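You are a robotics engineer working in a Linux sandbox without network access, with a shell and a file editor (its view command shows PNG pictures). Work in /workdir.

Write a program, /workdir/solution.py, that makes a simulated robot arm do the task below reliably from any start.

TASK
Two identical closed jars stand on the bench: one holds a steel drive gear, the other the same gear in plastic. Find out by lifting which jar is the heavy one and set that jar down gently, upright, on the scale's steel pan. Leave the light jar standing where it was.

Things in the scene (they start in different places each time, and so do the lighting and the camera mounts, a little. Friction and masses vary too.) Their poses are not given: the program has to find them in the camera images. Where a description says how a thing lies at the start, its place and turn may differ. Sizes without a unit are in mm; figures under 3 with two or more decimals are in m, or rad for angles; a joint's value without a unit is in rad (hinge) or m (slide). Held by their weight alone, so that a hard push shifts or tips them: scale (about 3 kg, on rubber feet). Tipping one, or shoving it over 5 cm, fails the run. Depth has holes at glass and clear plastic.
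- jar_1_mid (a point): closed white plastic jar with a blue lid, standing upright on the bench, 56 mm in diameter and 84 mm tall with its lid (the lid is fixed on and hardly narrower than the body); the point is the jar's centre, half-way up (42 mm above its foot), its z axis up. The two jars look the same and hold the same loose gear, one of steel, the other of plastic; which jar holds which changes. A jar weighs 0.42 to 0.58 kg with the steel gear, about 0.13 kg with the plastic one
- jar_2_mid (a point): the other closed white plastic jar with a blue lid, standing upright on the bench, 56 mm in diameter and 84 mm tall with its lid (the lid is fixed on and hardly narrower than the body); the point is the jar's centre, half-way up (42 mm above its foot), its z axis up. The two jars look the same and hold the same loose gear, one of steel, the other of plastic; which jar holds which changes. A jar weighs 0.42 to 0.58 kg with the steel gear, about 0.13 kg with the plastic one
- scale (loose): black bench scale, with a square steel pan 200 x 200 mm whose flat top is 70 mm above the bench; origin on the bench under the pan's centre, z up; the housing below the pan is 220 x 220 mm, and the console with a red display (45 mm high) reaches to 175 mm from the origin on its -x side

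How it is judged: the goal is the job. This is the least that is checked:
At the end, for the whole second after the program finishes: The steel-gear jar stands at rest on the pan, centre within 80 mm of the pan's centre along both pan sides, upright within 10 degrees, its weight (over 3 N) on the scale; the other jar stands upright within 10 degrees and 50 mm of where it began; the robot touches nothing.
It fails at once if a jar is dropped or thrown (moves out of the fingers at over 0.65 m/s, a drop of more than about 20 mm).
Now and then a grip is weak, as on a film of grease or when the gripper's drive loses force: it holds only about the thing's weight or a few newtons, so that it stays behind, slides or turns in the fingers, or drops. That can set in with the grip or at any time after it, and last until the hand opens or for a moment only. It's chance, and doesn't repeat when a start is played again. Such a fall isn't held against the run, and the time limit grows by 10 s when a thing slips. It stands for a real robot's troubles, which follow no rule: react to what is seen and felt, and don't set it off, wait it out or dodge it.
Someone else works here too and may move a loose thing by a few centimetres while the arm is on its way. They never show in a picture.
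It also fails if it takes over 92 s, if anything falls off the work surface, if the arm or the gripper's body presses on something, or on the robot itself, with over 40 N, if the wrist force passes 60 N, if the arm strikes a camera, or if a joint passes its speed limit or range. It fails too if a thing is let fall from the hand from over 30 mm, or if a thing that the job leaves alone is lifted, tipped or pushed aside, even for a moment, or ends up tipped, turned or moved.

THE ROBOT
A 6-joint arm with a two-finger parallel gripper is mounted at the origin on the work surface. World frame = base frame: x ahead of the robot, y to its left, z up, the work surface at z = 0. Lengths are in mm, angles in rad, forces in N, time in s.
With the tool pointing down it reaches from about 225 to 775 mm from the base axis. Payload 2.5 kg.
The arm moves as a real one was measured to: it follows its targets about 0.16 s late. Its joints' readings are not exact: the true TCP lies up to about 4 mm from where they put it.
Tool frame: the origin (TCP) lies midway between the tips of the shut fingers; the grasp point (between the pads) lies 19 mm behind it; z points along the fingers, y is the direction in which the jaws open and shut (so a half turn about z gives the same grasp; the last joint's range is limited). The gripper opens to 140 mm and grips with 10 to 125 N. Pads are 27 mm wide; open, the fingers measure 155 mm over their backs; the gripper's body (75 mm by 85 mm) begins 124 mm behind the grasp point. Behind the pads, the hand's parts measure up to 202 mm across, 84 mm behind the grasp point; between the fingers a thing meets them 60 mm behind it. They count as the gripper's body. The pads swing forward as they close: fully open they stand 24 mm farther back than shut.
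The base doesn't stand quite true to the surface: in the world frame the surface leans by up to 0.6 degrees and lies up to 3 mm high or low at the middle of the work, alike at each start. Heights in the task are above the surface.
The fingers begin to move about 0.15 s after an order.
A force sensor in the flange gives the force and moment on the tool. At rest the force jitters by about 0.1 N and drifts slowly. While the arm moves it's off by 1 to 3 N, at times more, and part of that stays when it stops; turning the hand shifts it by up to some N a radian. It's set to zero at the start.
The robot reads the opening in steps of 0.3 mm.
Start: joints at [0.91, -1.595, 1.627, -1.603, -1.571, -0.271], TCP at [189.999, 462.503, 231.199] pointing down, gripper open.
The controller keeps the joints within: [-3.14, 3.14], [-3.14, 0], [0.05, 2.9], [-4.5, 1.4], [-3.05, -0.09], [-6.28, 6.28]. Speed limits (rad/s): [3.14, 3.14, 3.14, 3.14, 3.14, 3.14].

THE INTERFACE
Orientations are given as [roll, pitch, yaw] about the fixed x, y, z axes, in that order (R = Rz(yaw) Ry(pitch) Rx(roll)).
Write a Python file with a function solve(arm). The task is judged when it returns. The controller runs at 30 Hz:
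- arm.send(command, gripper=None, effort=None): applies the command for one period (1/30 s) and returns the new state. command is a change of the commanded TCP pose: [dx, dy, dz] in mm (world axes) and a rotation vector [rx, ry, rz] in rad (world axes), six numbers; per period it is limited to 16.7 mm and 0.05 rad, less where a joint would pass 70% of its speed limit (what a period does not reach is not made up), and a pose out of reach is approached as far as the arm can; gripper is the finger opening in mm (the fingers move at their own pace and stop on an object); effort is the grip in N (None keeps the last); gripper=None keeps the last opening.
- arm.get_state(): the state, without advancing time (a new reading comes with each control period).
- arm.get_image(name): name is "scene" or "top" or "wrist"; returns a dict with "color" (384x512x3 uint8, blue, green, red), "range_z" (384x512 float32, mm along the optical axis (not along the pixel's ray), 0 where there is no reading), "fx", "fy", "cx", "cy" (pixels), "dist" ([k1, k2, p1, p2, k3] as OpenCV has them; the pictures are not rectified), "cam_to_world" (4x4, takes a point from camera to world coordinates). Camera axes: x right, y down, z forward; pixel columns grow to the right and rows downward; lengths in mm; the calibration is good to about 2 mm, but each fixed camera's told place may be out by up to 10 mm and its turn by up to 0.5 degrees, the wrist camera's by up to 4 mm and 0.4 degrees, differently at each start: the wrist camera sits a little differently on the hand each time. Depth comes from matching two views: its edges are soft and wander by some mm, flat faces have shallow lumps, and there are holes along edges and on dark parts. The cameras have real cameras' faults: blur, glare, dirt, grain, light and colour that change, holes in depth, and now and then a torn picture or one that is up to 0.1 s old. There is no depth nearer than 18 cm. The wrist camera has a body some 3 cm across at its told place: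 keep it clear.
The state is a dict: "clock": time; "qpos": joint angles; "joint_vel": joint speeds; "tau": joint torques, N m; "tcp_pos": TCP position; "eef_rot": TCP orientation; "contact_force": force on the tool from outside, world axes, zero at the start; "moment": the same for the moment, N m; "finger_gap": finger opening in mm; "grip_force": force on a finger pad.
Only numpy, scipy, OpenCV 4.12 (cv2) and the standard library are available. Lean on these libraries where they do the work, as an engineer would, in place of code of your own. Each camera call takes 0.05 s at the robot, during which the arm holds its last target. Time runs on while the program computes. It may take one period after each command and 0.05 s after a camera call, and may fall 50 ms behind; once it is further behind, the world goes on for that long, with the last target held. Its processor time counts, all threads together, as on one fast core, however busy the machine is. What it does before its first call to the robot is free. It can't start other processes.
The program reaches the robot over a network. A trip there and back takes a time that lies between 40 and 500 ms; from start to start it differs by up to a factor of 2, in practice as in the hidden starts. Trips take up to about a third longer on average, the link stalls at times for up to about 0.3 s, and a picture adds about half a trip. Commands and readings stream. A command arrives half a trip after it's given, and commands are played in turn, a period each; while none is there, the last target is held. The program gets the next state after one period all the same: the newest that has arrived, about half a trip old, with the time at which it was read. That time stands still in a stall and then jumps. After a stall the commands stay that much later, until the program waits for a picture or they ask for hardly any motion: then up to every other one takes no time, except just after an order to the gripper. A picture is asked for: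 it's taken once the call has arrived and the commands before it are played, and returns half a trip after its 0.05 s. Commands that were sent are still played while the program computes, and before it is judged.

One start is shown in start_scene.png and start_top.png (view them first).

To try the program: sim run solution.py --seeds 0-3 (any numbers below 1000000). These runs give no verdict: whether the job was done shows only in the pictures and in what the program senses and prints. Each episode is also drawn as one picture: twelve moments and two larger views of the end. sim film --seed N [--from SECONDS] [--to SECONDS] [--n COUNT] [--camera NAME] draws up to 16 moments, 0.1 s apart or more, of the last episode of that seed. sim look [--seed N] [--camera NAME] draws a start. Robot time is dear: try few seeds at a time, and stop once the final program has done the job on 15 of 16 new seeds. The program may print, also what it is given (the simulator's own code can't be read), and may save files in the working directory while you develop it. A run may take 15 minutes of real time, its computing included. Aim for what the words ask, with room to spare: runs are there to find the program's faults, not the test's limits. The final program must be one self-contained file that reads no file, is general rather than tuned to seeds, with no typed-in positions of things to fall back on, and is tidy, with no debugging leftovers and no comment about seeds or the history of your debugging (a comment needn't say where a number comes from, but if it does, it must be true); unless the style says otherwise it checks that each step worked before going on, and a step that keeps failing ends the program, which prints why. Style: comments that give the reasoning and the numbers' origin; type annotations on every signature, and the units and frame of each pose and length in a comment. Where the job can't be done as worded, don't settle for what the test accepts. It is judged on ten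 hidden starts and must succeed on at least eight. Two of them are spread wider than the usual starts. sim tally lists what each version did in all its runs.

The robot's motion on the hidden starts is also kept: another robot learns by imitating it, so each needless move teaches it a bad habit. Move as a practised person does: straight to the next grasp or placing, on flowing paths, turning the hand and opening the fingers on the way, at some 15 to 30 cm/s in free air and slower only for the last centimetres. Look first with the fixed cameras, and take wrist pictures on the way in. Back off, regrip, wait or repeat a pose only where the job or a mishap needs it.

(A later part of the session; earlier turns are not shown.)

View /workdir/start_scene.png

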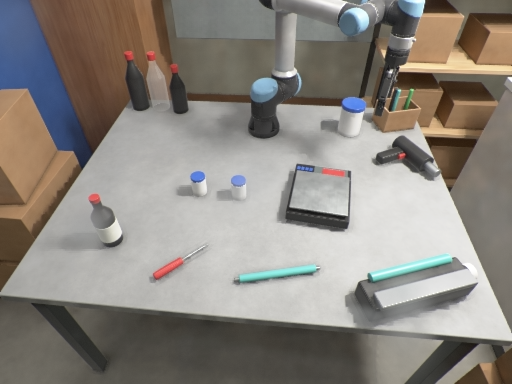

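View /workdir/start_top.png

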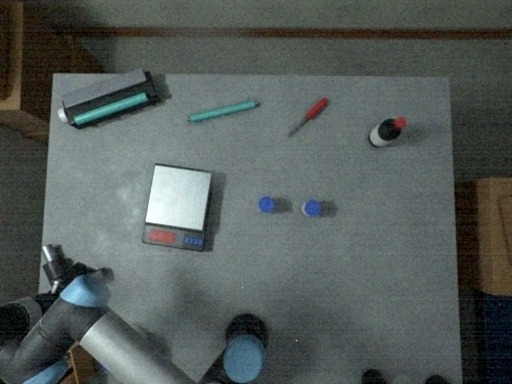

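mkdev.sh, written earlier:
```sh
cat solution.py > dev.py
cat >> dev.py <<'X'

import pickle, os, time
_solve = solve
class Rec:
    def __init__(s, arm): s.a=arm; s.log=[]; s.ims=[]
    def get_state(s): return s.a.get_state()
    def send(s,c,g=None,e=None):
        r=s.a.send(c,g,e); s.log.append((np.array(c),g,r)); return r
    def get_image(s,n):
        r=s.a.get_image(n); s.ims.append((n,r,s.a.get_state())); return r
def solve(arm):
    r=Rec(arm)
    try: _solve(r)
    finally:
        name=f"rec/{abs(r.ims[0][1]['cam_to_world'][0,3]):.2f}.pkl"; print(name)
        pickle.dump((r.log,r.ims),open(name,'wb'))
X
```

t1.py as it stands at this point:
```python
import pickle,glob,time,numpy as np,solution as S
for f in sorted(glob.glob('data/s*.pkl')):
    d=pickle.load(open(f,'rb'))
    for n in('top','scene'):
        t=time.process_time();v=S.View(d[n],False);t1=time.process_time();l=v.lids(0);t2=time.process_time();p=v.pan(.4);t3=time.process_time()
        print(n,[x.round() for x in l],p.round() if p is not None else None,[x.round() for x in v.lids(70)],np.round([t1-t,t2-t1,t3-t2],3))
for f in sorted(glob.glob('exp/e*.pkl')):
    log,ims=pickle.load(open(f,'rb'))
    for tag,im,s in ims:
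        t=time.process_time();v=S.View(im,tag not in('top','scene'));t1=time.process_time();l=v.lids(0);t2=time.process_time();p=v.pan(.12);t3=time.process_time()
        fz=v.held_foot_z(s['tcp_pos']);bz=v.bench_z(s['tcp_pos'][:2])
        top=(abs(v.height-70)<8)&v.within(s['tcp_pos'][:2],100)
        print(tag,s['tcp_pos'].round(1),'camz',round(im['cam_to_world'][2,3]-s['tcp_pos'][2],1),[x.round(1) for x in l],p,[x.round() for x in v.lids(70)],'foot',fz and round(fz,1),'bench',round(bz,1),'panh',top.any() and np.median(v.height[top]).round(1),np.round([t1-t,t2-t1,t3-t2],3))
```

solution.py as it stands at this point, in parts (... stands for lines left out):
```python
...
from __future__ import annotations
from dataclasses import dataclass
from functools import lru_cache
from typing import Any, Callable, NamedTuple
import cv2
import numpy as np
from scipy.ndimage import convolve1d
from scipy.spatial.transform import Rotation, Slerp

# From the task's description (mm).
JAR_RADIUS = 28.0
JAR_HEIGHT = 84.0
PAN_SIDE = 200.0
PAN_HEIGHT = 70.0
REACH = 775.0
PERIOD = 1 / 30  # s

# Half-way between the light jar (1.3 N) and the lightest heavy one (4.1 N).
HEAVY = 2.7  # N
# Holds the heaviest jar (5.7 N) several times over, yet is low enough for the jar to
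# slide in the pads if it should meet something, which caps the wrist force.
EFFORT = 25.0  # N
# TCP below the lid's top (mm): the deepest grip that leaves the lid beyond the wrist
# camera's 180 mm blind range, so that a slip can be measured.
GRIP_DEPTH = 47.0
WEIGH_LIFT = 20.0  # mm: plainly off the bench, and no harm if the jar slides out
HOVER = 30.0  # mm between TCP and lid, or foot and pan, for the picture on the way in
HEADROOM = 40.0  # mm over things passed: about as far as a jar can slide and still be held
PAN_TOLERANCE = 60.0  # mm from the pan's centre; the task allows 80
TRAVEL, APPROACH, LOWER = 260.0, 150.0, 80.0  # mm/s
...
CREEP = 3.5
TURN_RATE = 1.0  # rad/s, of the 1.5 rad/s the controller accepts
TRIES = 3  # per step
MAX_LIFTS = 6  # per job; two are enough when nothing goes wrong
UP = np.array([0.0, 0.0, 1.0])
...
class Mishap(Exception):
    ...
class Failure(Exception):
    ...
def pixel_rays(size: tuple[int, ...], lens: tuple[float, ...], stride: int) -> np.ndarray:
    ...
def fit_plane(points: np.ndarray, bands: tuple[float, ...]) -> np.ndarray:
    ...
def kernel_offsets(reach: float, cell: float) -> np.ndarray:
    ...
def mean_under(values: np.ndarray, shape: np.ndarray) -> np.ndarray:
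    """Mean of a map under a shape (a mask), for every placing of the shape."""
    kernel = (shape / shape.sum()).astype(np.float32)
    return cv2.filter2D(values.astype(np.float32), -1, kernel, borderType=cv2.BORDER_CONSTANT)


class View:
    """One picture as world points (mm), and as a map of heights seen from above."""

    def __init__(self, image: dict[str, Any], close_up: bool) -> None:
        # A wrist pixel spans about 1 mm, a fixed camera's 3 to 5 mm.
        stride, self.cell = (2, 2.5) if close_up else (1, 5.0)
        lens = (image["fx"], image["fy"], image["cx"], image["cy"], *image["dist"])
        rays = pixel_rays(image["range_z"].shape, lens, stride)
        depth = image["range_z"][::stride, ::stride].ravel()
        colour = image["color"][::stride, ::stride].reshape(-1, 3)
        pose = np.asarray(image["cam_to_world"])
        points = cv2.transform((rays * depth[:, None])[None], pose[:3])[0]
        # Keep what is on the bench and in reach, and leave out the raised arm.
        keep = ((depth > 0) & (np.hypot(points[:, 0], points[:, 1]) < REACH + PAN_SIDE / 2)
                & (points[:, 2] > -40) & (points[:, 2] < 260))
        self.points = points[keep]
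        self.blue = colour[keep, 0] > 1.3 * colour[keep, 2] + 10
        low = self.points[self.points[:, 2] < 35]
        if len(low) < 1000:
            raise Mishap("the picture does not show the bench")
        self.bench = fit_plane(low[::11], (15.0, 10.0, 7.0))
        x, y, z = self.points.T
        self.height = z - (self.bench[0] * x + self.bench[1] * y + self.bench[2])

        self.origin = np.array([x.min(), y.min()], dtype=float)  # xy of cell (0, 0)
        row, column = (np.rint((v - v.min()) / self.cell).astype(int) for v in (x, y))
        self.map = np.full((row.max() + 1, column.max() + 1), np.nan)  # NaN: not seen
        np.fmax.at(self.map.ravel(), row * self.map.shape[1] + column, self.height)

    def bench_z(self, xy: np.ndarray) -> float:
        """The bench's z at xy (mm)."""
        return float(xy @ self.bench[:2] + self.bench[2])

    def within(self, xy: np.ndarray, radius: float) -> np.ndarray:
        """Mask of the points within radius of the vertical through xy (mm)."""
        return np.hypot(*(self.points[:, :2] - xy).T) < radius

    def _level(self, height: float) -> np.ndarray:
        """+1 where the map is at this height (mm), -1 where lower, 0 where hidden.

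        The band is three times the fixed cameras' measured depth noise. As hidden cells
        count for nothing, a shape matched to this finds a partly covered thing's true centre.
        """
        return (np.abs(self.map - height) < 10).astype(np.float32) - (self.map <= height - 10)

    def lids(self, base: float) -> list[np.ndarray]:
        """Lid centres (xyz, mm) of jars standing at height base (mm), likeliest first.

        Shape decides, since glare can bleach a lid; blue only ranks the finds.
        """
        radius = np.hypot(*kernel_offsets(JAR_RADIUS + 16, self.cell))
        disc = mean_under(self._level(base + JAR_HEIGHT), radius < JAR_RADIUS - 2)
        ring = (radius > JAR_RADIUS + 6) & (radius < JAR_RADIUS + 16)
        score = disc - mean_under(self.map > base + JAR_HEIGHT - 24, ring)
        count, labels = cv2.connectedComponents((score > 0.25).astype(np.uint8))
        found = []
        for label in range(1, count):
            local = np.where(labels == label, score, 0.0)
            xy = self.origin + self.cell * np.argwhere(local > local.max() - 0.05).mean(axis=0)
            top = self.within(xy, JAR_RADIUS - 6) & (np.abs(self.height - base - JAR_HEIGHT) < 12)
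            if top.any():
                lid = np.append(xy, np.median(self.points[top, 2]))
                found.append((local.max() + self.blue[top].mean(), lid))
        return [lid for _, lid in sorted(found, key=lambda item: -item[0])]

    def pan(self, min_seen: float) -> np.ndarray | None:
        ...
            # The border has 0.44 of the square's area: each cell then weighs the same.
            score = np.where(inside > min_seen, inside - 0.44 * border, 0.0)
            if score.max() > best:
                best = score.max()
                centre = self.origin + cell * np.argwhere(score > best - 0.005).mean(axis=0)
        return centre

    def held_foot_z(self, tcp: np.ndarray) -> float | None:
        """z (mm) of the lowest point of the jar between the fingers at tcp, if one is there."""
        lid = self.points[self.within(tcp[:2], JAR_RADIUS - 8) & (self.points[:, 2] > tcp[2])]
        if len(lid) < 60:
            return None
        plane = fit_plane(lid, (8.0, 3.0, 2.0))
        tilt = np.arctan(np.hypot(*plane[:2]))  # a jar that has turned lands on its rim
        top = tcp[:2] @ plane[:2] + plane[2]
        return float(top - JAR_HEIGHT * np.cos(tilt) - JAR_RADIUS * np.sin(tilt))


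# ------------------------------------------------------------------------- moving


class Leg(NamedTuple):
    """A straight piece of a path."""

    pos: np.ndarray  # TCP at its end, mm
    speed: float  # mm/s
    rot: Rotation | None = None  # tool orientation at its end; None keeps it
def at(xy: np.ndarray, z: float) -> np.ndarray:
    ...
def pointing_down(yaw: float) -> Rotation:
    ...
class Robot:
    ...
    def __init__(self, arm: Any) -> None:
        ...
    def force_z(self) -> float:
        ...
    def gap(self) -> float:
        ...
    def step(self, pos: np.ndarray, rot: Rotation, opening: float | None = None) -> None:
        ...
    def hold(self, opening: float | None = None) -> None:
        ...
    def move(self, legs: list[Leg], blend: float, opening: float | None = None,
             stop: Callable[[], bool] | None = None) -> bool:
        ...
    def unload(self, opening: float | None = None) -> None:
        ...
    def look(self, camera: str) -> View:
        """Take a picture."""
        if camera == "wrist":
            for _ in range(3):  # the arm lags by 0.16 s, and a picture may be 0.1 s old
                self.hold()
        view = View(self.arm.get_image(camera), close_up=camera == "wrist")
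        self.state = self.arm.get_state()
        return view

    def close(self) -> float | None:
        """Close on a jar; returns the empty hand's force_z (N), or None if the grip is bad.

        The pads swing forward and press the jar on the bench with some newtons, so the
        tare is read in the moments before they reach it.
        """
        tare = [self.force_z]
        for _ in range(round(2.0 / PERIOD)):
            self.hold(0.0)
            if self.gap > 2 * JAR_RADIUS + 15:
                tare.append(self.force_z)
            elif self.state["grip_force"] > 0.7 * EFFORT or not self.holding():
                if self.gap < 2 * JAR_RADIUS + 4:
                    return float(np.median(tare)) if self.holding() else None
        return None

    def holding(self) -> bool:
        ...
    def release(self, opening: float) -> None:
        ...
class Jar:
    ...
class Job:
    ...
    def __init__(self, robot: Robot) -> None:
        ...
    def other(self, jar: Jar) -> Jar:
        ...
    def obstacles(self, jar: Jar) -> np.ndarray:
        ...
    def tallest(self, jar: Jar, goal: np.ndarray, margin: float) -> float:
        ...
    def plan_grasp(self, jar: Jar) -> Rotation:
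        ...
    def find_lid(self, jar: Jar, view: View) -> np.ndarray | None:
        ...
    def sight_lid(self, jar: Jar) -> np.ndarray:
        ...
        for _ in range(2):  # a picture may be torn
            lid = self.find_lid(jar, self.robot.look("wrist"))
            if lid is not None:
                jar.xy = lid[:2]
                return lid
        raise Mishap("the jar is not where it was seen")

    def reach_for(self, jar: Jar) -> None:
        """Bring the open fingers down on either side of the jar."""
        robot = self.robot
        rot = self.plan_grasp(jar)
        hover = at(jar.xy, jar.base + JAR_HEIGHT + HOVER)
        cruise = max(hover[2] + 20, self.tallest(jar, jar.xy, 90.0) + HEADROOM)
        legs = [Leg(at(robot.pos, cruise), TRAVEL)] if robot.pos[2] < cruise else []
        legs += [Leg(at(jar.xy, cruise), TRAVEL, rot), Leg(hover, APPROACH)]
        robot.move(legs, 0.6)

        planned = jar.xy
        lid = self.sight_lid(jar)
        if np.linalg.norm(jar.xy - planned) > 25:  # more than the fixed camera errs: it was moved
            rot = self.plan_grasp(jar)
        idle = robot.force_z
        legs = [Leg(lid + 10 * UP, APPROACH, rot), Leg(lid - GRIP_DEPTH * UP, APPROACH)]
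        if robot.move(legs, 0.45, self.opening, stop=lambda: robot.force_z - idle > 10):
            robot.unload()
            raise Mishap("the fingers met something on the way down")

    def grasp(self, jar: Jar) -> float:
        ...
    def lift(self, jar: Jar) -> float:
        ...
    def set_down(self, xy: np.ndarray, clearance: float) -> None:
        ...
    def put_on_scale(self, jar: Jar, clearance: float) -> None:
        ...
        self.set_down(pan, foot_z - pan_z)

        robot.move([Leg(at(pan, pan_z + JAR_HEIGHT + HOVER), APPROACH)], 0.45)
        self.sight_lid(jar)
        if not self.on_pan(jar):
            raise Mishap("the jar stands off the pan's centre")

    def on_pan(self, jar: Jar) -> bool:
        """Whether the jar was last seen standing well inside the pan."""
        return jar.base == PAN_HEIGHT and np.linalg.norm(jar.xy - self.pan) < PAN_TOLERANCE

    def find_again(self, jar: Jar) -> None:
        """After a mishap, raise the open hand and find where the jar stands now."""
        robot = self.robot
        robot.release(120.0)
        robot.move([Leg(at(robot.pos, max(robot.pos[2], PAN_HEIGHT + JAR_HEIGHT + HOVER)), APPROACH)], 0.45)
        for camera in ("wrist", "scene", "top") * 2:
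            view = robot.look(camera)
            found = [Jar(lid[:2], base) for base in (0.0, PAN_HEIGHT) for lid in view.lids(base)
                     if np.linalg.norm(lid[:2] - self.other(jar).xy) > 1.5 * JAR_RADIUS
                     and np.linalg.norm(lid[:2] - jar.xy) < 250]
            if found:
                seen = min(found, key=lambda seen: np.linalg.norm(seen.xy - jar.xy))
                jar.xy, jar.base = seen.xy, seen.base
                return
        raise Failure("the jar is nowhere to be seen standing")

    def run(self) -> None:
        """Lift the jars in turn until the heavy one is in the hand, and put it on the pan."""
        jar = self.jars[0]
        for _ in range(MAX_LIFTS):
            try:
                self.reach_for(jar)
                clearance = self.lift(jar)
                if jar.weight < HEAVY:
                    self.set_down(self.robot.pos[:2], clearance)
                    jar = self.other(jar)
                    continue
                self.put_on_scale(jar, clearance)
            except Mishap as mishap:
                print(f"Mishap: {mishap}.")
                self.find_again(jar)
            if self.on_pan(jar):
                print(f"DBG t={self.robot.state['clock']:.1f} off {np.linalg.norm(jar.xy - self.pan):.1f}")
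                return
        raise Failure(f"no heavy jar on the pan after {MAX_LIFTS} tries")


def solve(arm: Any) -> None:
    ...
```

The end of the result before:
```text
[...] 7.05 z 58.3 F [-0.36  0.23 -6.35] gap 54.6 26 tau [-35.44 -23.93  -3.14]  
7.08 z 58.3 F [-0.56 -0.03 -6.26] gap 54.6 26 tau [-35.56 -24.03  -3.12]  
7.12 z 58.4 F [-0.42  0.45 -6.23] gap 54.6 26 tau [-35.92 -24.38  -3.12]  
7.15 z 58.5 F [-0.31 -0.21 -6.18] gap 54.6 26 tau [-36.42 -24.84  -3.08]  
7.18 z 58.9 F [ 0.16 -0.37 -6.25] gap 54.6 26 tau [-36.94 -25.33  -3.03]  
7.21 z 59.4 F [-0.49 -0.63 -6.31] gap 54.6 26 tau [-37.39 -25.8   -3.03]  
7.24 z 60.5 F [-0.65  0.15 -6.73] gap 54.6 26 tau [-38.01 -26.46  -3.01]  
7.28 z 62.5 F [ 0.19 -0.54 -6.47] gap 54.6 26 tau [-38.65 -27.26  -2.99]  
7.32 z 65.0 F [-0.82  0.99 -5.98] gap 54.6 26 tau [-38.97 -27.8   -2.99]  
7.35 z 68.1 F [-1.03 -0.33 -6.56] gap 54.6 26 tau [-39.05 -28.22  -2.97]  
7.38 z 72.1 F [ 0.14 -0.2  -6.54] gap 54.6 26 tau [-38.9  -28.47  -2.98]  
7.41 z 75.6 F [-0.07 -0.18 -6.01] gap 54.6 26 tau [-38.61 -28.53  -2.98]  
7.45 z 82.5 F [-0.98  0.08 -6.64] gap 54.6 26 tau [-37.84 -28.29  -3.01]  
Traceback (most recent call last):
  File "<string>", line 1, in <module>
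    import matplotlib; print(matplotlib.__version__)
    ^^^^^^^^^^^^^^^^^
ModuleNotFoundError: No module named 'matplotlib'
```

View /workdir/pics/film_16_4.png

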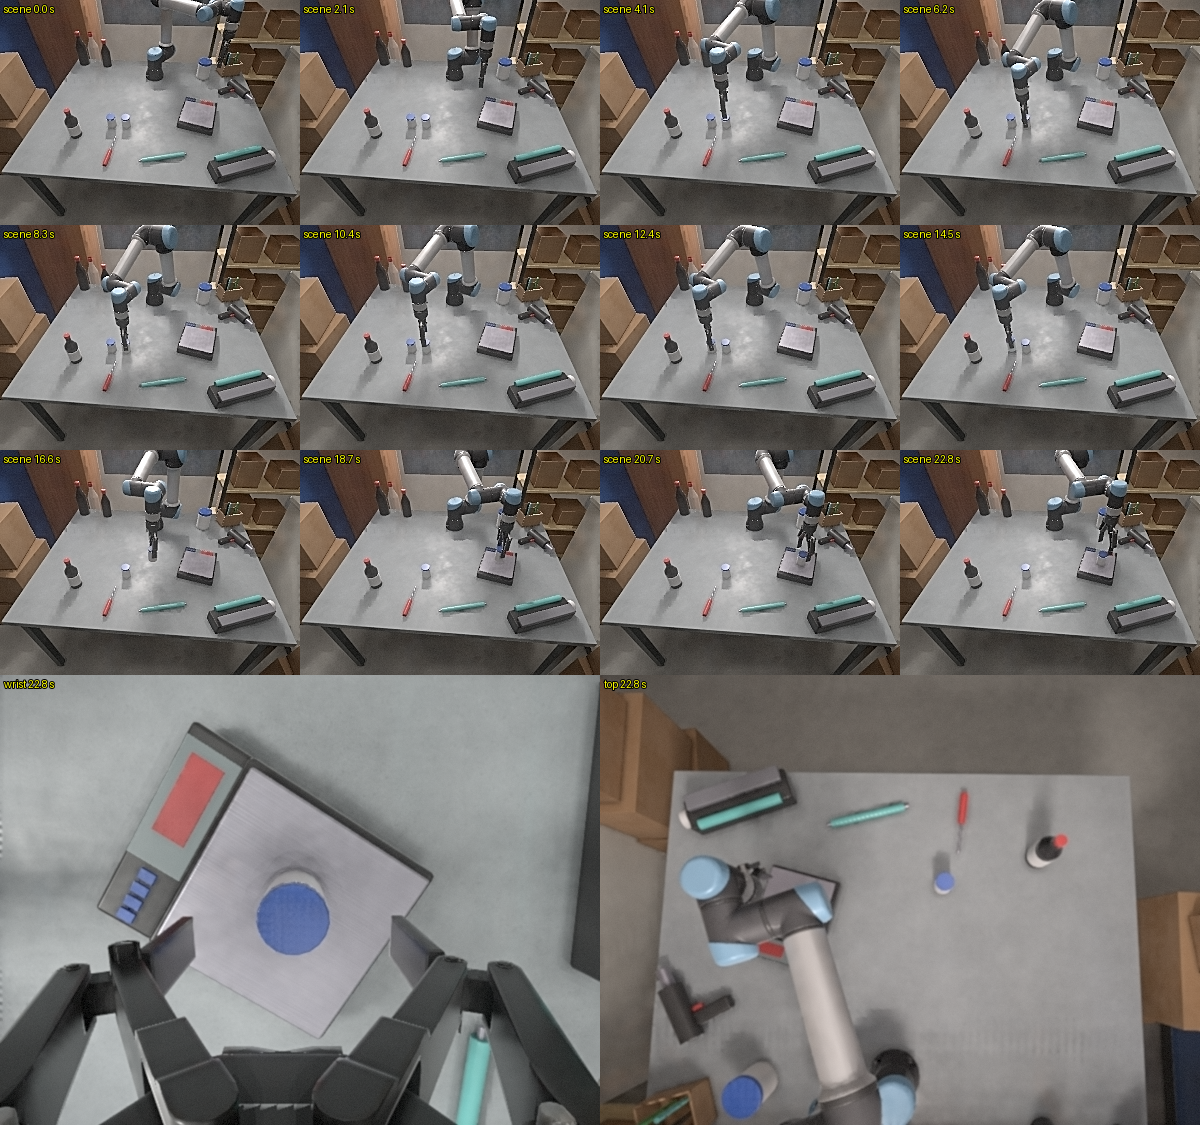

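```bash
cd /workdir; cat > f2.py <<'E'
import pickle,sys,glob,numpy as np
for f in sorted(glob.glob('rec/*.pkl')):
    log,ims=pickle.load(open(f,'rb'))
    T=np.array([s['clock'] for c,g,s in log]);F=np.array([s['contact_force'][2] for c,g,s in log]);U=np.array([s['tau'] for c,g,s in log]);G=np.array([s['finger_gap'] for c,g,s in log])
    for i,(c,g,s) in enumerate(log):
        if g==0.0:
            k=np.arange(i,i+25);k=k[G[k]>71]
            tp=min([x['clock'] for n,r,x in ims if x['clock']>T[i]+.1]);j=np.where(T>tp)[0][:4]
            d=np.median(U[k],0)-np.median(U[j],0)
            print(f,'F %.2f'%(np.median(F[k])-np.median(F[j])),'tau3 %.2f'%(d[3]/.0997),'sd %.3f'%U[j,3].std(),d.round(2),s['qpos'].round(2))
E
python3 f2.py
```

```text
rec/379.72.pkl F 1.48 tau3 1.34 sd 0.010 [-0.    0.24  1.    0.13 -0.    0.  ] [-0.24 -1.26  1.74 -2.06 -1.57 -1.6 ]
rec/379.72.pkl F 0.47 tau3 -0.39 sd 0.009 [ 0.18 -0.02  0.35 -0.04  0.1  -0.  ] [-0.71 -0.99  1.34 -1.92 -1.57 -2.77]
rec/379.72.pkl F 6.96 tau3 5.29 sd 0.003 [-0.01  3.52  2.83  0.53 -0.    0.  ] [-0.71 -0.99  1.34 -1.92 -1.57 -2.77]
rec/385.74.pkl F 1.46 tau3 1.27 sd 0.012 [ 0.    0.21  0.98  0.13 -0.    0.  ] [-0.47 -1.24  1.74 -2.07 -1.57 -2.17]
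rec/385.74.pkl F 6.15 tau3 5.40 sd 0.015 [-0.01  2.89  2.86  0.54 -0.   -0.  ] [-0.6  -1.18  1.65 -2.04 -1.57 -2.48]
rec/395.94.pkl F 5.84 tau3 5.31 sd 0.013 [-0.01  1.97  2.92  0.53  0.01  0.  ] [-0.56 -1.46  2.01 -2.12 -1.57 -1.74]
rec/398.76.pkl F 1.99 tau3 1.37 sd 0.013 [ 0.    0.26  1.    0.14 -0.01  0.  ] [-0.18 -1.23  1.72 -2.06 -1.57 -1.36]
rec/398.76.pkl F 4.53 tau3 5.00 sd 0.018 [-0.    2.16  2.77  0.5  -0.   -0.  ] [-0.75 -1.35  1.88 -2.1  -1.57 -2.28]
rec/411.33.pkl F 6.23 tau3 5.18 sd 0.007 [-0.01  2.36  2.82  0.52 -0.01 -0.  ] [-0.4  -1.32  1.83 -2.08 -1.57 -1.58]
rec/421.31.pkl F 6.26 tau3 5.27 sd 0.009 [-0.01  2.43  2.83  0.52 -0.01  0.  ] [-0.19 -1.31  1.82 -2.08 -1.57 -1.37]
```

```bash
cd /workdir; python3 - <<'E'
import pickle,glob,numpy as np
for f in sorted(glob.glob('data/s*.pkl')):
    d=pickle.load(open(f,'rb'));print((d['wrist']['cam_to_world'][:3,3]-d['state']['tcp_pos']).round(1))
E
python3 - <<'E'
s=open('/workdir/solution.py').read()
def rep(a,b):
    global s
    assert s.count(a)==1,a
    s=s.replace(a,b)
def between(a,b,new):
    global s
    i=s.index(a);j=s.index(b,i);s=s[:i]+new+s[j:]
rep('''PERIOD = 1 / 30  # s
''','''PERIOD = 1 / 30  # s

# Measured on this robot, with the tool pointing down (mm).
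CAMERA_RISE = 224.7  # the wrist camera's told place, above the TCP
WRIST_LEVER = 100.0  # from the fourth joint's axis to the tool's
''')
rep('''    """One picture as world points (mm), and as a map of heights seen from above."""''','''    """One picture as world points (mm) with their heights over the bench."""''')
rep('''        points = cv2.transform(''','''        self.eye = pose[:3, 3]
        points = cv2.transform(''')
between('''
        self.origin = np.array([x.min()''','''    def bench_z''','''        # The extent of the maps, which show the bench from above.
        self.origin = np.array([x.min(), y.min()], dtype=float)  # xy of cell (0, 0)
        self.shape = tuple(int(np.ptp(v) / self.cell) + 2 for v in (x, y))

''')
between('''    def _level''','''    def lids''','''    def _map(self, xy: np.ndarray) -> np.ndarray:
        """A map that is 1 in each cell that holds one of the points xy (mm), else 0."""
        cells = np.rint((xy - self.origin) / self.cell).astype(int)
        marks = np.zeros(self.shape, np.float32)
        marks[tuple(cells[((cells >= 0) & (cells < self.shape)).all(axis=1)].T)] = 1.0
        return marks

    def _level(self, height: float) -> np.ndarray:
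        """Map of the level at this height (mm): +1 on a surface, -1 in air, 0 where hidden.

        A ray that ends lower down shows air where it crosses the level. As hidden cells
        count for nothing, a shape matched to the map finds a partly covered thing's centre.
        """
        band = 10.0  # three times the fixed cameras' measured depth noise
        surface = self._map(self.points[np.abs(self.height - height) < band, :2])
        lower = self.height <= height - band
        eye_height = self.eye[2] - self.bench_z(self.eye[:2])
        share = (eye_height - height) / (eye_height - self.height[lower, None])
        air = self._map(self.eye[:2] + share * (self.points[lower, :2] - self.eye[:2]))
        return surface - air * (1 - surface)

''')
rep('''        score = disc - mean_under(self.map > base + JAR_HEIGHT - 24, ring)
''','''        tall = self._map(self.points[self.height > base + JAR_HEIGHT - 24, :2])
        score = disc - mean_under(tall, ring)  # a jar stands free, a wider thing does not
''')
rep('cv2.filter2D(values.astype(np.float32), -1','cv2.filter2D(values, -1')
between('''    def held_foot_z''','''

# ------------------------------------------------------------------------- moving''','''    def hang(self, tcp_xy: np.ndarray) -> float | None:
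        """How far below the TCP (mm) the jar between the fingers reaches, if one is there."""
        tcp_z = self.eye[2] - CAMERA_RISE  # as it was when the picture was taken
        lid = self.points[self.within(tcp_xy, JAR_RADIUS - 8) & (self.points[:, 2] > tcp_z)]
        if len(lid) < 60:
            return None
        plane = fit_plane(lid, (8.0, 3.0, 2.0))
        tilt = np.arctan(np.hypot(*plane[:2]))  # a jar that has turned lands on its rim
        top = tcp_xy @ plane[:2] + plane[2]
        return float(tcp_z - top + JAR_HEIGHT * np.cos(tilt) + JAR_RADIUS * np.sin(tilt))
''')
rep('''    @property
    def gap''','''    @property
    def load(self) -> float:
        """Weight of the hand and what it holds (N), at rest and pointing down.

        The flange sensor keeps an error of 1 N or more after each move, a good part of the
        gap between the jars. The fourth joint's torque was measured good to about 0.2 N.
        """
        return -1000.0 * float(self.state["tau"][3]) / WRIST_LEVER

    @property
    def gap''')
rep("returns the empty hand's force_z (N), or None","returns the empty hand's load (N), or None")
rep("tare = [self.force_z]","tare = [self.load]");rep("tare.append(self.force_z)","tare.append(self.load)")
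rep("for _ in range(3):  # the arm lags","for _ in range(2):  # the arm lags")
between('''    def reach_for''','''    def on_pan''','''    def reach_for(self, jar: Jar) -> float:
        """Bring the open fingers down on either side of the jar; returns its foot's z (mm)."""
        robot = self.robot
        rot = self.plan_grasp(jar)
        hover = at(jar.xy, jar.base + JAR_HEIGHT + HOVER)
        cruise = max(hover[2] + 20, self.tallest(jar, jar.xy, 90.0) + HEADROOM)
        legs = [Leg(at(robot.pos, cruise), TRAVEL)] if robot.pos[2] < cruise else []
        legs += [Leg(at(jar.xy, cruise), TRAVEL, rot), Leg(hover, APPROACH)]
        robot.move(legs, 0.6)

        planned = jar.xy
        lid = self.sight_lid(jar)
        if np.linalg.norm(jar.xy - planned) > 25:  # more than the fixed camera errs: it was moved
            rot = self.plan_grasp(jar)
        idle = robot.force_z
        legs = [Leg(lid + 10 * UP, APPROACH, rot), Leg(lid - GRIP_DEPTH * UP, APPROACH)]
        if robot.move(legs, 0.45, self.opening, stop=lambda: robot.force_z - idle > 10):
            robot.unload()
            raise Mishap("the fingers met something on the way down")
        return lid[2] - JAR_HEIGHT

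    def grasp(self, jar: Jar) -> float:
        """Close on the jar between the fingers; returns the empty hand's load (N)."""
        robot = self.robot
        for _ in range(TRIES):
            # The jar may have been moved since the last picture, and a pad is only 27 mm wide.
            target = at(self.sight_lid(jar), robot.pos[2])
            if np.linalg.norm(target - robot.pos) > 6:
                print("DBG recentre", (target - robot.pos).round(1))
                robot.move([Leg(target, LOWER)], 0.3)
                continue
            tare = robot.close()
            if tare is not None:
                return tare
            print("The grip is weak or empty: gripping again.")
            robot.release(self.opening)
        raise Mishap("no good grip on the jar")

    def lift(self, jar: Jar, floor_z: float) -> float:
        """Grasp, lift and weigh the jar that stands at floor_z; returns its hang (all mm)."""
        robot = self.robot
        for _ in range(TRIES):
            grasp_z = robot.pos[2]
            tare = self.grasp(jar)
            robot.move([Leg(robot.pos + WEIGH_LIFT * UP, LOWER)], 0.3)
            hang = robot.look("wrist").hang(robot.pos[:2])
            loads = [robot.load]
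            for _ in range(3):
                robot.hold()
                loads.append(robot.load)
            if hang is None or not robot.holding():
                raise Mishap("the jar is not in the hand")
            # A heavy jar that stays behind feels light, so only a jar seen to hang counts.
            clearance = robot.pos[2] - hang - floor_z
            weight = float(np.median(loads)) - tare
            hangs = clearance > 6 and weight > 0.6 and np.ptp(loads) < 1.0
            firm = clearance > WEIGH_LIFT - 6 and robot.state["grip_force"] > 0.7 * EFFORT
            print(f"DBG t={robot.state['clock']:.1f} clearance {clearance:.1f} w {weight:.2f} ptp {np.ptp(loads):.2f} grip {robot.state['grip_force']:.1f}")
            if hangs and (firm or weight < HEAVY):
                jar.weight = weight
                print(f"The jar at {np.round(jar.xy)} mm weighs {weight:.1f} N.")
                return hang
            print("The jar slips in the fingers: gripping again.")
            if clearance > 3:
                self.set_down(at(robot.pos, floor_z + hang))
            else:
                robot.release(self.opening)
            robot.move([Leg(at(robot.pos, grasp_z), LOWER)], 0.3)
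        raise Mishap("the jar keeps slipping")

    def set_down(self, landing: np.ndarray) -> bool:
        """Lower the jar and let go; True if it was felt to land. landing is the TCP then (mm)."""
        robot = self.robot
        hanging = robot.force_z
        legs = [Leg(landing + 1.5 * UP, LOWER), Leg(landing - 6 * UP, CREEP)]
        if np.linalg.norm(landing[:2] - robot.pos[:2]) > 5:  # sideways only while well clear
            legs.insert(0, Leg(at(landing, (landing[2] + robot.pos[2]) / 2), APPROACH))
        # 3 N is above the sensor's error at these speeds.
        landed = robot.move(legs, 0.4, stop=lambda: robot.force_z - hanging > 3 or not robot.holding())
        print(f"DBG landed {landed} dz {robot.state['tcp_pos'][2]-landing[2]:.1f} gap {robot.gap:.0f} grip {robot.state['grip_force']:.0f}")
        robot.unload(self.opening)
        robot.release(self.opening)
        return landed

    def put_on_scale(self, jar: Jar, hang: float) -> None:
        """Carry the jar, whose foot hangs so far (mm) below the TCP, to the pan."""
        robot = self.robot
        cruise = hang + max(PAN_HEIGHT, self.tallest(jar, self.pan, 60.0)) + HEADROOM
        legs = [Leg(at(robot.pos, cruise), TRAVEL), Leg(at(self.pan, cruise), TRAVEL),
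                Leg(at(self.pan, hang + PAN_HEIGHT + HOVER), LOWER)]
        dropped = robot.move(legs, 0.6, stop=lambda: not robot.holding())
        jar.xy = np.array(robot.state["tcp_pos"][:2])
        if dropped:
            raise Mishap("the jar slid out of the hand")

        # The scale may have been moved, and the jar may have slid: look at both.
        for _ in range(TRIES):
            view = robot.look("wrist")
            pan, hang = view.pan(min_seen=0.12), view.hang(robot.pos[:2])
            if not robot.holding():
                raise Mishap("the jar slid out of the hand")
            if pan is not None and hang is not None:
                break
        else:
            raise Failure("the wrist camera does not show the pan and the jar over it")
        print(f"DBG pan {self.pan.round()} -> {pan.round()} hang {hang:.1f}")
        self.pan = pan
        top = view.within(pan, PAN_SIDE / 2) & (np.abs(view.height - PAN_HEIGHT) < 8)
        pan_z = view.bench_z(pan) + float(np.median(view.height[top]))
        jar.xy, jar.base = pan, PAN_HEIGHT
        self.set_down(at(pan, pan_z + hang))

        robot.move([Leg(at(robot.pos, pan_z + JAR_HEIGHT + HOVER), APPROACH)], 0.45)
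        self.sight_lid(jar)
        if not self.on_pan(jar):
            raise Mishap("the jar stands off the pan's centre")

''')
between('''        jar = self.jars[0]
        for _ in range(MAX_LIFTS)''','''            except Mishap as mishap''','''        for _ in range(MAX_LIFTS):
            # An unweighed jar goes before a light one; of two light ones the heavier is retried.
            jar = max(self.jars, key=lambda jar: HEAVY if jar.weight is None else jar.weight)
            try:
                floor_z = self.reach_for(jar)
                hang = self.lift(jar, floor_z)
                if jar.weight >= HEAVY:
                    self.put_on_scale(jar, hang)
                elif not self.set_down(at(self.robot.pos, floor_z + hang)):
                    raise Mishap("the light jar was not felt to land")
''')
rep('''for base in (0.0, PAN_HEIGHT) for lid in view.lids(base)
                     if np''','''for base in (0.0, PAN_HEIGHT) for lid in view.lids(base)
                     if (base == 0 or np.linalg.norm(lid[:2] - self.pan) < 0.8 * PAN_SIDE)
                     and np''')
open('/workdir/solution.py','w').write(s)
E
sed -i "s/v.held_foot_z(s\['tcp_pos'\])/v.hang(s['tcp_pos'][:2])/" t1.py; OPENBLAS_NUM_THREADS=1 python3 t1.py | cut -c1-250
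```

```text
[ 30.7  60.7 224.7]
[ 30.7  60.7 224.7]
[ 30.7  60.7 224.7]
[ 30.7  60.7 224.7]
[ 30.7  60.7 224.7]
[ 30.7  60.7 224.7]
[ 30.7  60.7 224.7]
[ 30.7  60.7 224.7]
top [array([ 594., -228.,   86.]), array([595.,  57.,  85.])] [512. 252.] [array([ 707., -528.,  161.])] [0.085 0.063 0.08 ]
scene [array([ 590., -228.,   96.]), array([583.,  59.,  95.])] [505. 262.] [array([-135., -428.,  168.])] [0.058 0.05  0.093]
top [array([486.,  12.,  76.]), array([ 611., -198.,   73.])] [426. 352.] [array([ 683., -426.,  145.])] [0.028 0.053 0.08 ]
scene [array([ 625., -209.,   73.]), array([497.,   1.,  73.])] [437. 333.] [array([ 13., 404., 138.]), array([ 702., -437.,  145.]), array([-133., -442.,  143.])] [0.02  0.05  0.088]
top [array([ 572., -231.,   70.]), array([ 569., -141.,   71.])] [497. 309.] [array([ 667., -441.,  145.])] [0.024 0.051 0.079]
scene [array([ 577., -233.,   86.]), array([ 577., -143.,   86.])] [494. 304.] [array([  7., 387., 155.]), array([ 672., -436.,  158.])] [0.019 0.049 0.092]
top [array([ 360., -251.,   89.]), array([555., -94.,  88.])] [393. 262.] [array([ 697., -501.,  163.])] [0.023 0.049 0.077]
scene [array([562., -89.,  78.]), array([ 362., -246.,   81.])] [399. 271.] [array([  7., 382., 136.]), array([-131., -436.,  147.])] [0.019 0.047 0.088]
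top [array([ 485., -258.,   89.]), array([603.,  34.,  88.])] [600. 222.] [array([ 690., -463.,  164.])] [0.025 0.05  0.087]
scene [array([595.,  40.,  74.]), array([ 473., -259.,   69.])] [587. 227.] [array([ 680., -458.,  142.])] [0.023 0.053 0.099]
top [array([ 466., -288.,   75.]), array([ 473., -146.,   72.])] [521. 397.] [array([ 676., -463.,  147.])] [0.026 0.054 0.085]
scene [array([ 474., -291.,   91.]), array([ 485., -147.,   86.])] [522. 391.] [array([ 692., -469.,  159.]), array([-123., -440.,  160.])] [0.02  0.054 0.102]
top [array([ 511., -338.,   87.]), array([559.,  34.,  83.])] [516. 252.] [array([ 721., -446.,  160.])] [0.025 0.054 0.083]
scene [array([ 523., -335.,   84.]), array([571.,  30.,  84.])] [525. 248.] [array([ 13., 382., 149.]), array([ 742., -442.,  156.]), array([-122., -439.,  150.])] [0.02  0.053 0.099]
top [array([ 619., -358.,   83.]), array([589., -11.,  79.])] [474. 177.] [array([ 707., -496.,  152.])] [0.024 0.053 0.084]
scene [array([580.,  -0.,  79.]), array([ 607., -350.,   76.]), array([-68., 652.,  82.])] [467. 192.] [array([ -6., 405., 148.]), array([ 696., -494.,  149.]), array([-151., -433.,  150.])] [0.02  0.056 0.1  ]
top [190.  462.5 231.2] camz 987.7 [array([ 485.4, -258.5,   89.4]), array([602.9,  34. ,  87.8])] [600.3921051  221.54608154] [array([ 690., -463.,  164.])] foot None bench 1.5 panh 65.5 [0.03  0.049 0.072]
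hover [ 485.3 -255.9  125. ] camz 224.8 [array([ 477.9, -264.7,   83.9])] None [] foot None bench -0.3 panh 73.1 [0.018 0.02  0.062]
bottom [ 478.4 -263.3   35.4] camz 228.5 [array([ 476.6, -265.1,   83.9])] None [] foot 39.6 bench -0.4 panh 70.6 [0.01  0.017 0.058]
closed [ 478.5 -263.5   35.3] camz 224.6 [array([ 477.4, -263.7,   83.9])] None [] foot 35.7 bench -0.4 panh 70.9 [0.009 0.017 0.057]
lifted [ 478.2 -263.1   54.1] camz 221.1 [] None [] foot 35.8 bench -0.3 panh 70.1 [0.009 0.015 0.059]
scene [ 478.1 -263.1   54.5] camz 888.6 [array([593.2,  38.4,  73. ])] [585.72515869 235.94024658] [array([ 682., -461.,  141.])] foot None bench -11.5 panh 69.7 [0.022 0.04  0.084]
pan [595.2 224.6 139.4] camz 224.6 [] [609.80215454 213.57240391] [] foot 35.8 bench -2.1 panh 70.3 [0.009 0.019 0.069]
end [595.7 225.  199.5] camz 220.6 [] [611.5806427  214.53367424] [array([597., 223., 152.])] foot None bench -2.3 panh 70.3 [0.007 0.018 0.068]
top [190.  462.5 231.2] camz 977.9 [array([485.8,  11.8,  75.9]), array([ 610.8, -198.2,   72.5])] [425.84101868 351.7755127 ] [array([ 683., -426.,  145.])] foot None bench -9.3 panh 70.5 [0.023 0.048 0.074]
hover [ 608.8 -197.8  125. ] camz 224.8 [array([ 618.5, -216.5,   87.8])] None [] foot None bench 4.3 panh 72.2 [0.008 0.018 0.06 ]
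bottom [ 618.4 -214.6   35.7] camz 228.2 [array([ 618.6, -216.3,   87.1])] None [] foot 36.4 bench 3.7 panh 71.2 [0.009 0.016 0.051]
closed [ 618.7 -214.9   35.2] camz 224.7 [array([ 613.9, -214.9,   87. ])] None [] foot 32.8 bench 3.7 panh 71.3 [0.009 0.016 0.055]
lifted [ 618.4 -214.6   53.7] camz 221.3 [] None [] foot 32.6 bench 3.8 panh 70.4 [0.008 0.013 0.056]
scene [ 618.3 -214.6   54.5] camz 864.8 [array([499.2,  -6.1,  71.7])] [435.83483887 330.52081299] [array([ 699., -436.,  144.])] foot None bench -8.7 panh 71.1 [0.017 0.04  0.084]
pan [425.7 346.  139.6] camz 224.6 [] [433.12458801 336.78101349] [] foot 32.8 bench 1.0 panh 69.8 [0.008 0.019 0.073]
end [425.9 346.7 199. ] camz 220.9 [] [433.76610947 334.88867188] [array([424., 346., 155.])] foot None bench 1.4 panh 69.7 [0.008 0.019 0.078]
```

```bash
cd /workdir; sh mkdev.sh; rm rec/*; sim run dev.py --seeds 8-17 | grep -v drawn
```

```text
seed 8: ran (22.97 s, 0.06 s of it while the program computed)
  peaks (forces smoothed over 0.04 s; joint_speed as a share of its limit): {'wrist_N': 12.03, 'joint_speed': 0.29}; upsets: ['scale was moved 16 mm at 17.7 s']
  printed:
    DBG t=7.6 clearance 19.4 w 1.34 ptp 0.33 grip 25.3
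    The jar at [ 386. -326.] mm weighs 1.3 N.
    DBG landed True dz -0.3 gap 54 grip 25
    DBG t=15.0 clearance 19.5 w 4.70 ptp 0.31 grip 25.6
    The jar at [ 688. -195.] mm weighs 4.7 N.
    DBG pan [487. 294.] -> [489. 311.] hang 37.4
    DBG landed True dz 0.1 gap 56 grip 26
    DBG t=21.6 off 1.3
    Done: the heavy jar stands on the pan.
    rec/417.81.pkl
seed 9: ran (15.03 s, 0.05 s of it while the program computed)
  peaks (forces smoothed over 0.04 s; joint_speed as a share of its limit): {'wrist_N': 11.55, 'joint_speed': 0.23}; upsets: ['scale was moved 22 mm at 9.2 s']
  printed:
    DBG t=7.4 clearance 19.4 w 4.85 ptp 0.41 grip 25.5
    The jar at [ 473. -130.] mm weighs 4.9 N.
    DBG pan [483. 178.] -> [458. 166.] hang 37.6
    DBG landed True dz -0.1 gap 54 grip 26
    DBG t=13.6 off 1.7
    Done: the heavy jar stands on the pan.
    rec/398.82.pkl
seed 10: ran (21.27 s)
  peaks (forces smoothed over 0.04 s; joint_speed as a share of its limit): {'wrist_N': 11.32, 'joint_speed': 0.23}
  printed:
    DBG t=7.1 clearance 14.8 w 1.33 ptp 0.23 grip 30.5
    The jar at [ 483. -195.] mm weighs 1.3 N.
    DBG landed True dz -0.6 gap 54 grip 31
    DBG t=13.7 clearance 19.1 w 5.05 ptp 0.30 grip 25.5
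    The jar at [ 599. -171.] mm weighs 5.0 N.
    DBG pan [479. 218.] -> [484. 223.] hang 37.9
    DBG landed True dz -0.3 gap 54 grip 26
    DBG t=19.9 off 3.1
    Done: the heavy jar stands on the pan.
    rec/423.01.pkl
seed 11: ran (14.97 s)
  peaks (forces smoothed over 0.04 s; joint_speed as a share of its limit): {'wrist_N': 10.74, 'joint_speed': 0.24}
  printed:
    DBG t=7.3 clearance 19.1 w 5.12 ptp 0.20 grip 25.6
    The jar at [ 447. -158.] mm weighs 5.1 N.
    DBG pan [469. 177.] -> [480. 172.] hang 37.9
    DBG landed True dz -0.2 gap 55 grip 26
    DBG t=13.6 off 1.9
    Done: the heavy jar stands on the pan.
    rec/390.67.pkl
seed 12: ran (23.79 s, 0.05 s of it while the program computed)
  peaks (forces smoothed over 0.04 s; joint_speed as a share of its limit): {'wrist_N': 15.67, 'joint_speed': 0.36}
  printed:
    DBG t=7.2 clearance 19.3 w 1.30 ptp 0.24 grip 25.1
    The jar at [557. -33.] mm weighs 1.3 N.
    DBG landed True dz -0.4 gap 55 grip 25
    DBG t=14.8 clearance 19.1 w 5.40 ptp 0.40 grip 25.6
    The jar at [ 566. -288.] mm weighs 5.4 N.
    DBG pan [416. 368.] -> [417. 376.] hang 37.7
    DBG landed True dz 0.1 gap 55 grip 26
    DBG t=22.3 off 1.5
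    Done: the heavy jar stands on the pan.
    rec/403.45.pkl
seed 13: ran (22.89 s, 0.05 s of it while the program computed)
  peaks (forces smoothed over 0.04 s; joint_speed as a share of its limit): {'wrist_N': 16.36, 'joint_speed': 0.22}; upsets: ['scale was moved 32 mm at 2.2 s']
  printed:
    DBG t=7.6 clearance 19.4 w 1.35 ptp 0.20 grip 25.1
    The jar at [ 487. -147.] mm weighs 1.3 N.
    DBG landed True dz -0.3 gap 54 grip 25
    DBG t=14.9 clearance 19.3 w 4.83 ptp 0.34 grip 25.6
    The jar at [ 602. -183.] mm weighs 4.8 N.
    DBG pan [520. 193.] -> [507. 162.] hang 37.8
    DBG landed True dz -0.1 gap 56 grip 26
    DBG t=21.5 off 2.9
    Done: the heavy jar stands on the pan.
    rec/420.13.pkl
seed 14: ran (15.84 s, 0.06 s of it while the program computed)
  peaks (forces smoothed over 0.04 s; joint_speed as a share of its limit): {'wrist_N': 6.77, 'joint_speed': 0.26}
  printed:
    DBG t=7.4 clearance 19.5 w 5.23 ptp 0.29 grip 25.6
    The jar at [ 404. -177.] mm weighs 5.2 N.
    DBG pan [611. 366.] -> [620. 362.] hang 37.5
    DBG landed True dz 0.4 gap 55 grip 26
    DBG t=14.4 off 0.8
    Done: the heavy jar stands on the pan.
    rec/416.51.pkl
seed 15: ran (14.83 s, 0.06 s of it while the program computed)
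  peaks (forces smoothed over 0.04 s; joint_speed as a share of its limit): {'wrist_N': 6.56, 'joint_speed': 0.23}
  printed:
    DBG t=7.1 clearance 18.6 w 4.96 ptp 0.27 grip 25.6
    The jar at [ 492. -179.] mm weighs 5.0 N.
    DBG pan [480. 266.] -> [484. 261.] hang 38.4
    DBG landed True dz -0.5 gap 55 grip 26
    DBG t=13.4 off 4.4
    Done: the heavy jar stands on the pan.
    rec/395.52.pkl
seed 16: ran (20.58 s, 0.07 s of it while the program computed)
  peaks (forces smoothed over 0.04 s; joint_speed as a share of its limit): {'wrist_N': 13.67, 'joint_speed': 0.21}; upsets: ['scale was moved 20 mm at 14.9 s']
  printed:
    DBG t=6.5 clearance 19.6 w 1.37 ptp 0.34 grip 25.1
    The jar at [476.  -8.] mm weighs 1.4 N.
    DBG landed True dz 0.0 gap 56 grip 25
    DBG t=13.1 clearance 19.8 w 4.71 ptp 0.30 grip 25.5
    The jar at [ 563. -143.] mm weighs 4.7 N.
    DBG pan [585. 291.] -> [612. 293.] hang 37.3
    DBG landed True dz 0.5 gap 55 grip 26
    DBG t=19.2 off 1.1
    Done: the heavy jar stands on the pan.
    rec/393.90.pkl
seed 17: ran (15.34 s, 0.08 s of it while the program computed)
  peaks (forces smoothed over 0.04 s; joint_speed as a share of its limit): {'wrist_N': 7.37, 'joint_speed': 0.19}
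  printed:
    DBG t=7.6 clearance 19.1 w 4.32 ptp 0.26 grip 25.5
    The jar at [615. -69.] mm weighs 4.3 N.
    DBG pan [585. 272.] -> [603. 269.] hang 37.8
    DBG landed True dz -0.2 gap 55 grip 26
    DBG t=13.9 off 0.7
    Done: the heavy jar stands on the pan.
    rec/421.69.pkl
10 run
```

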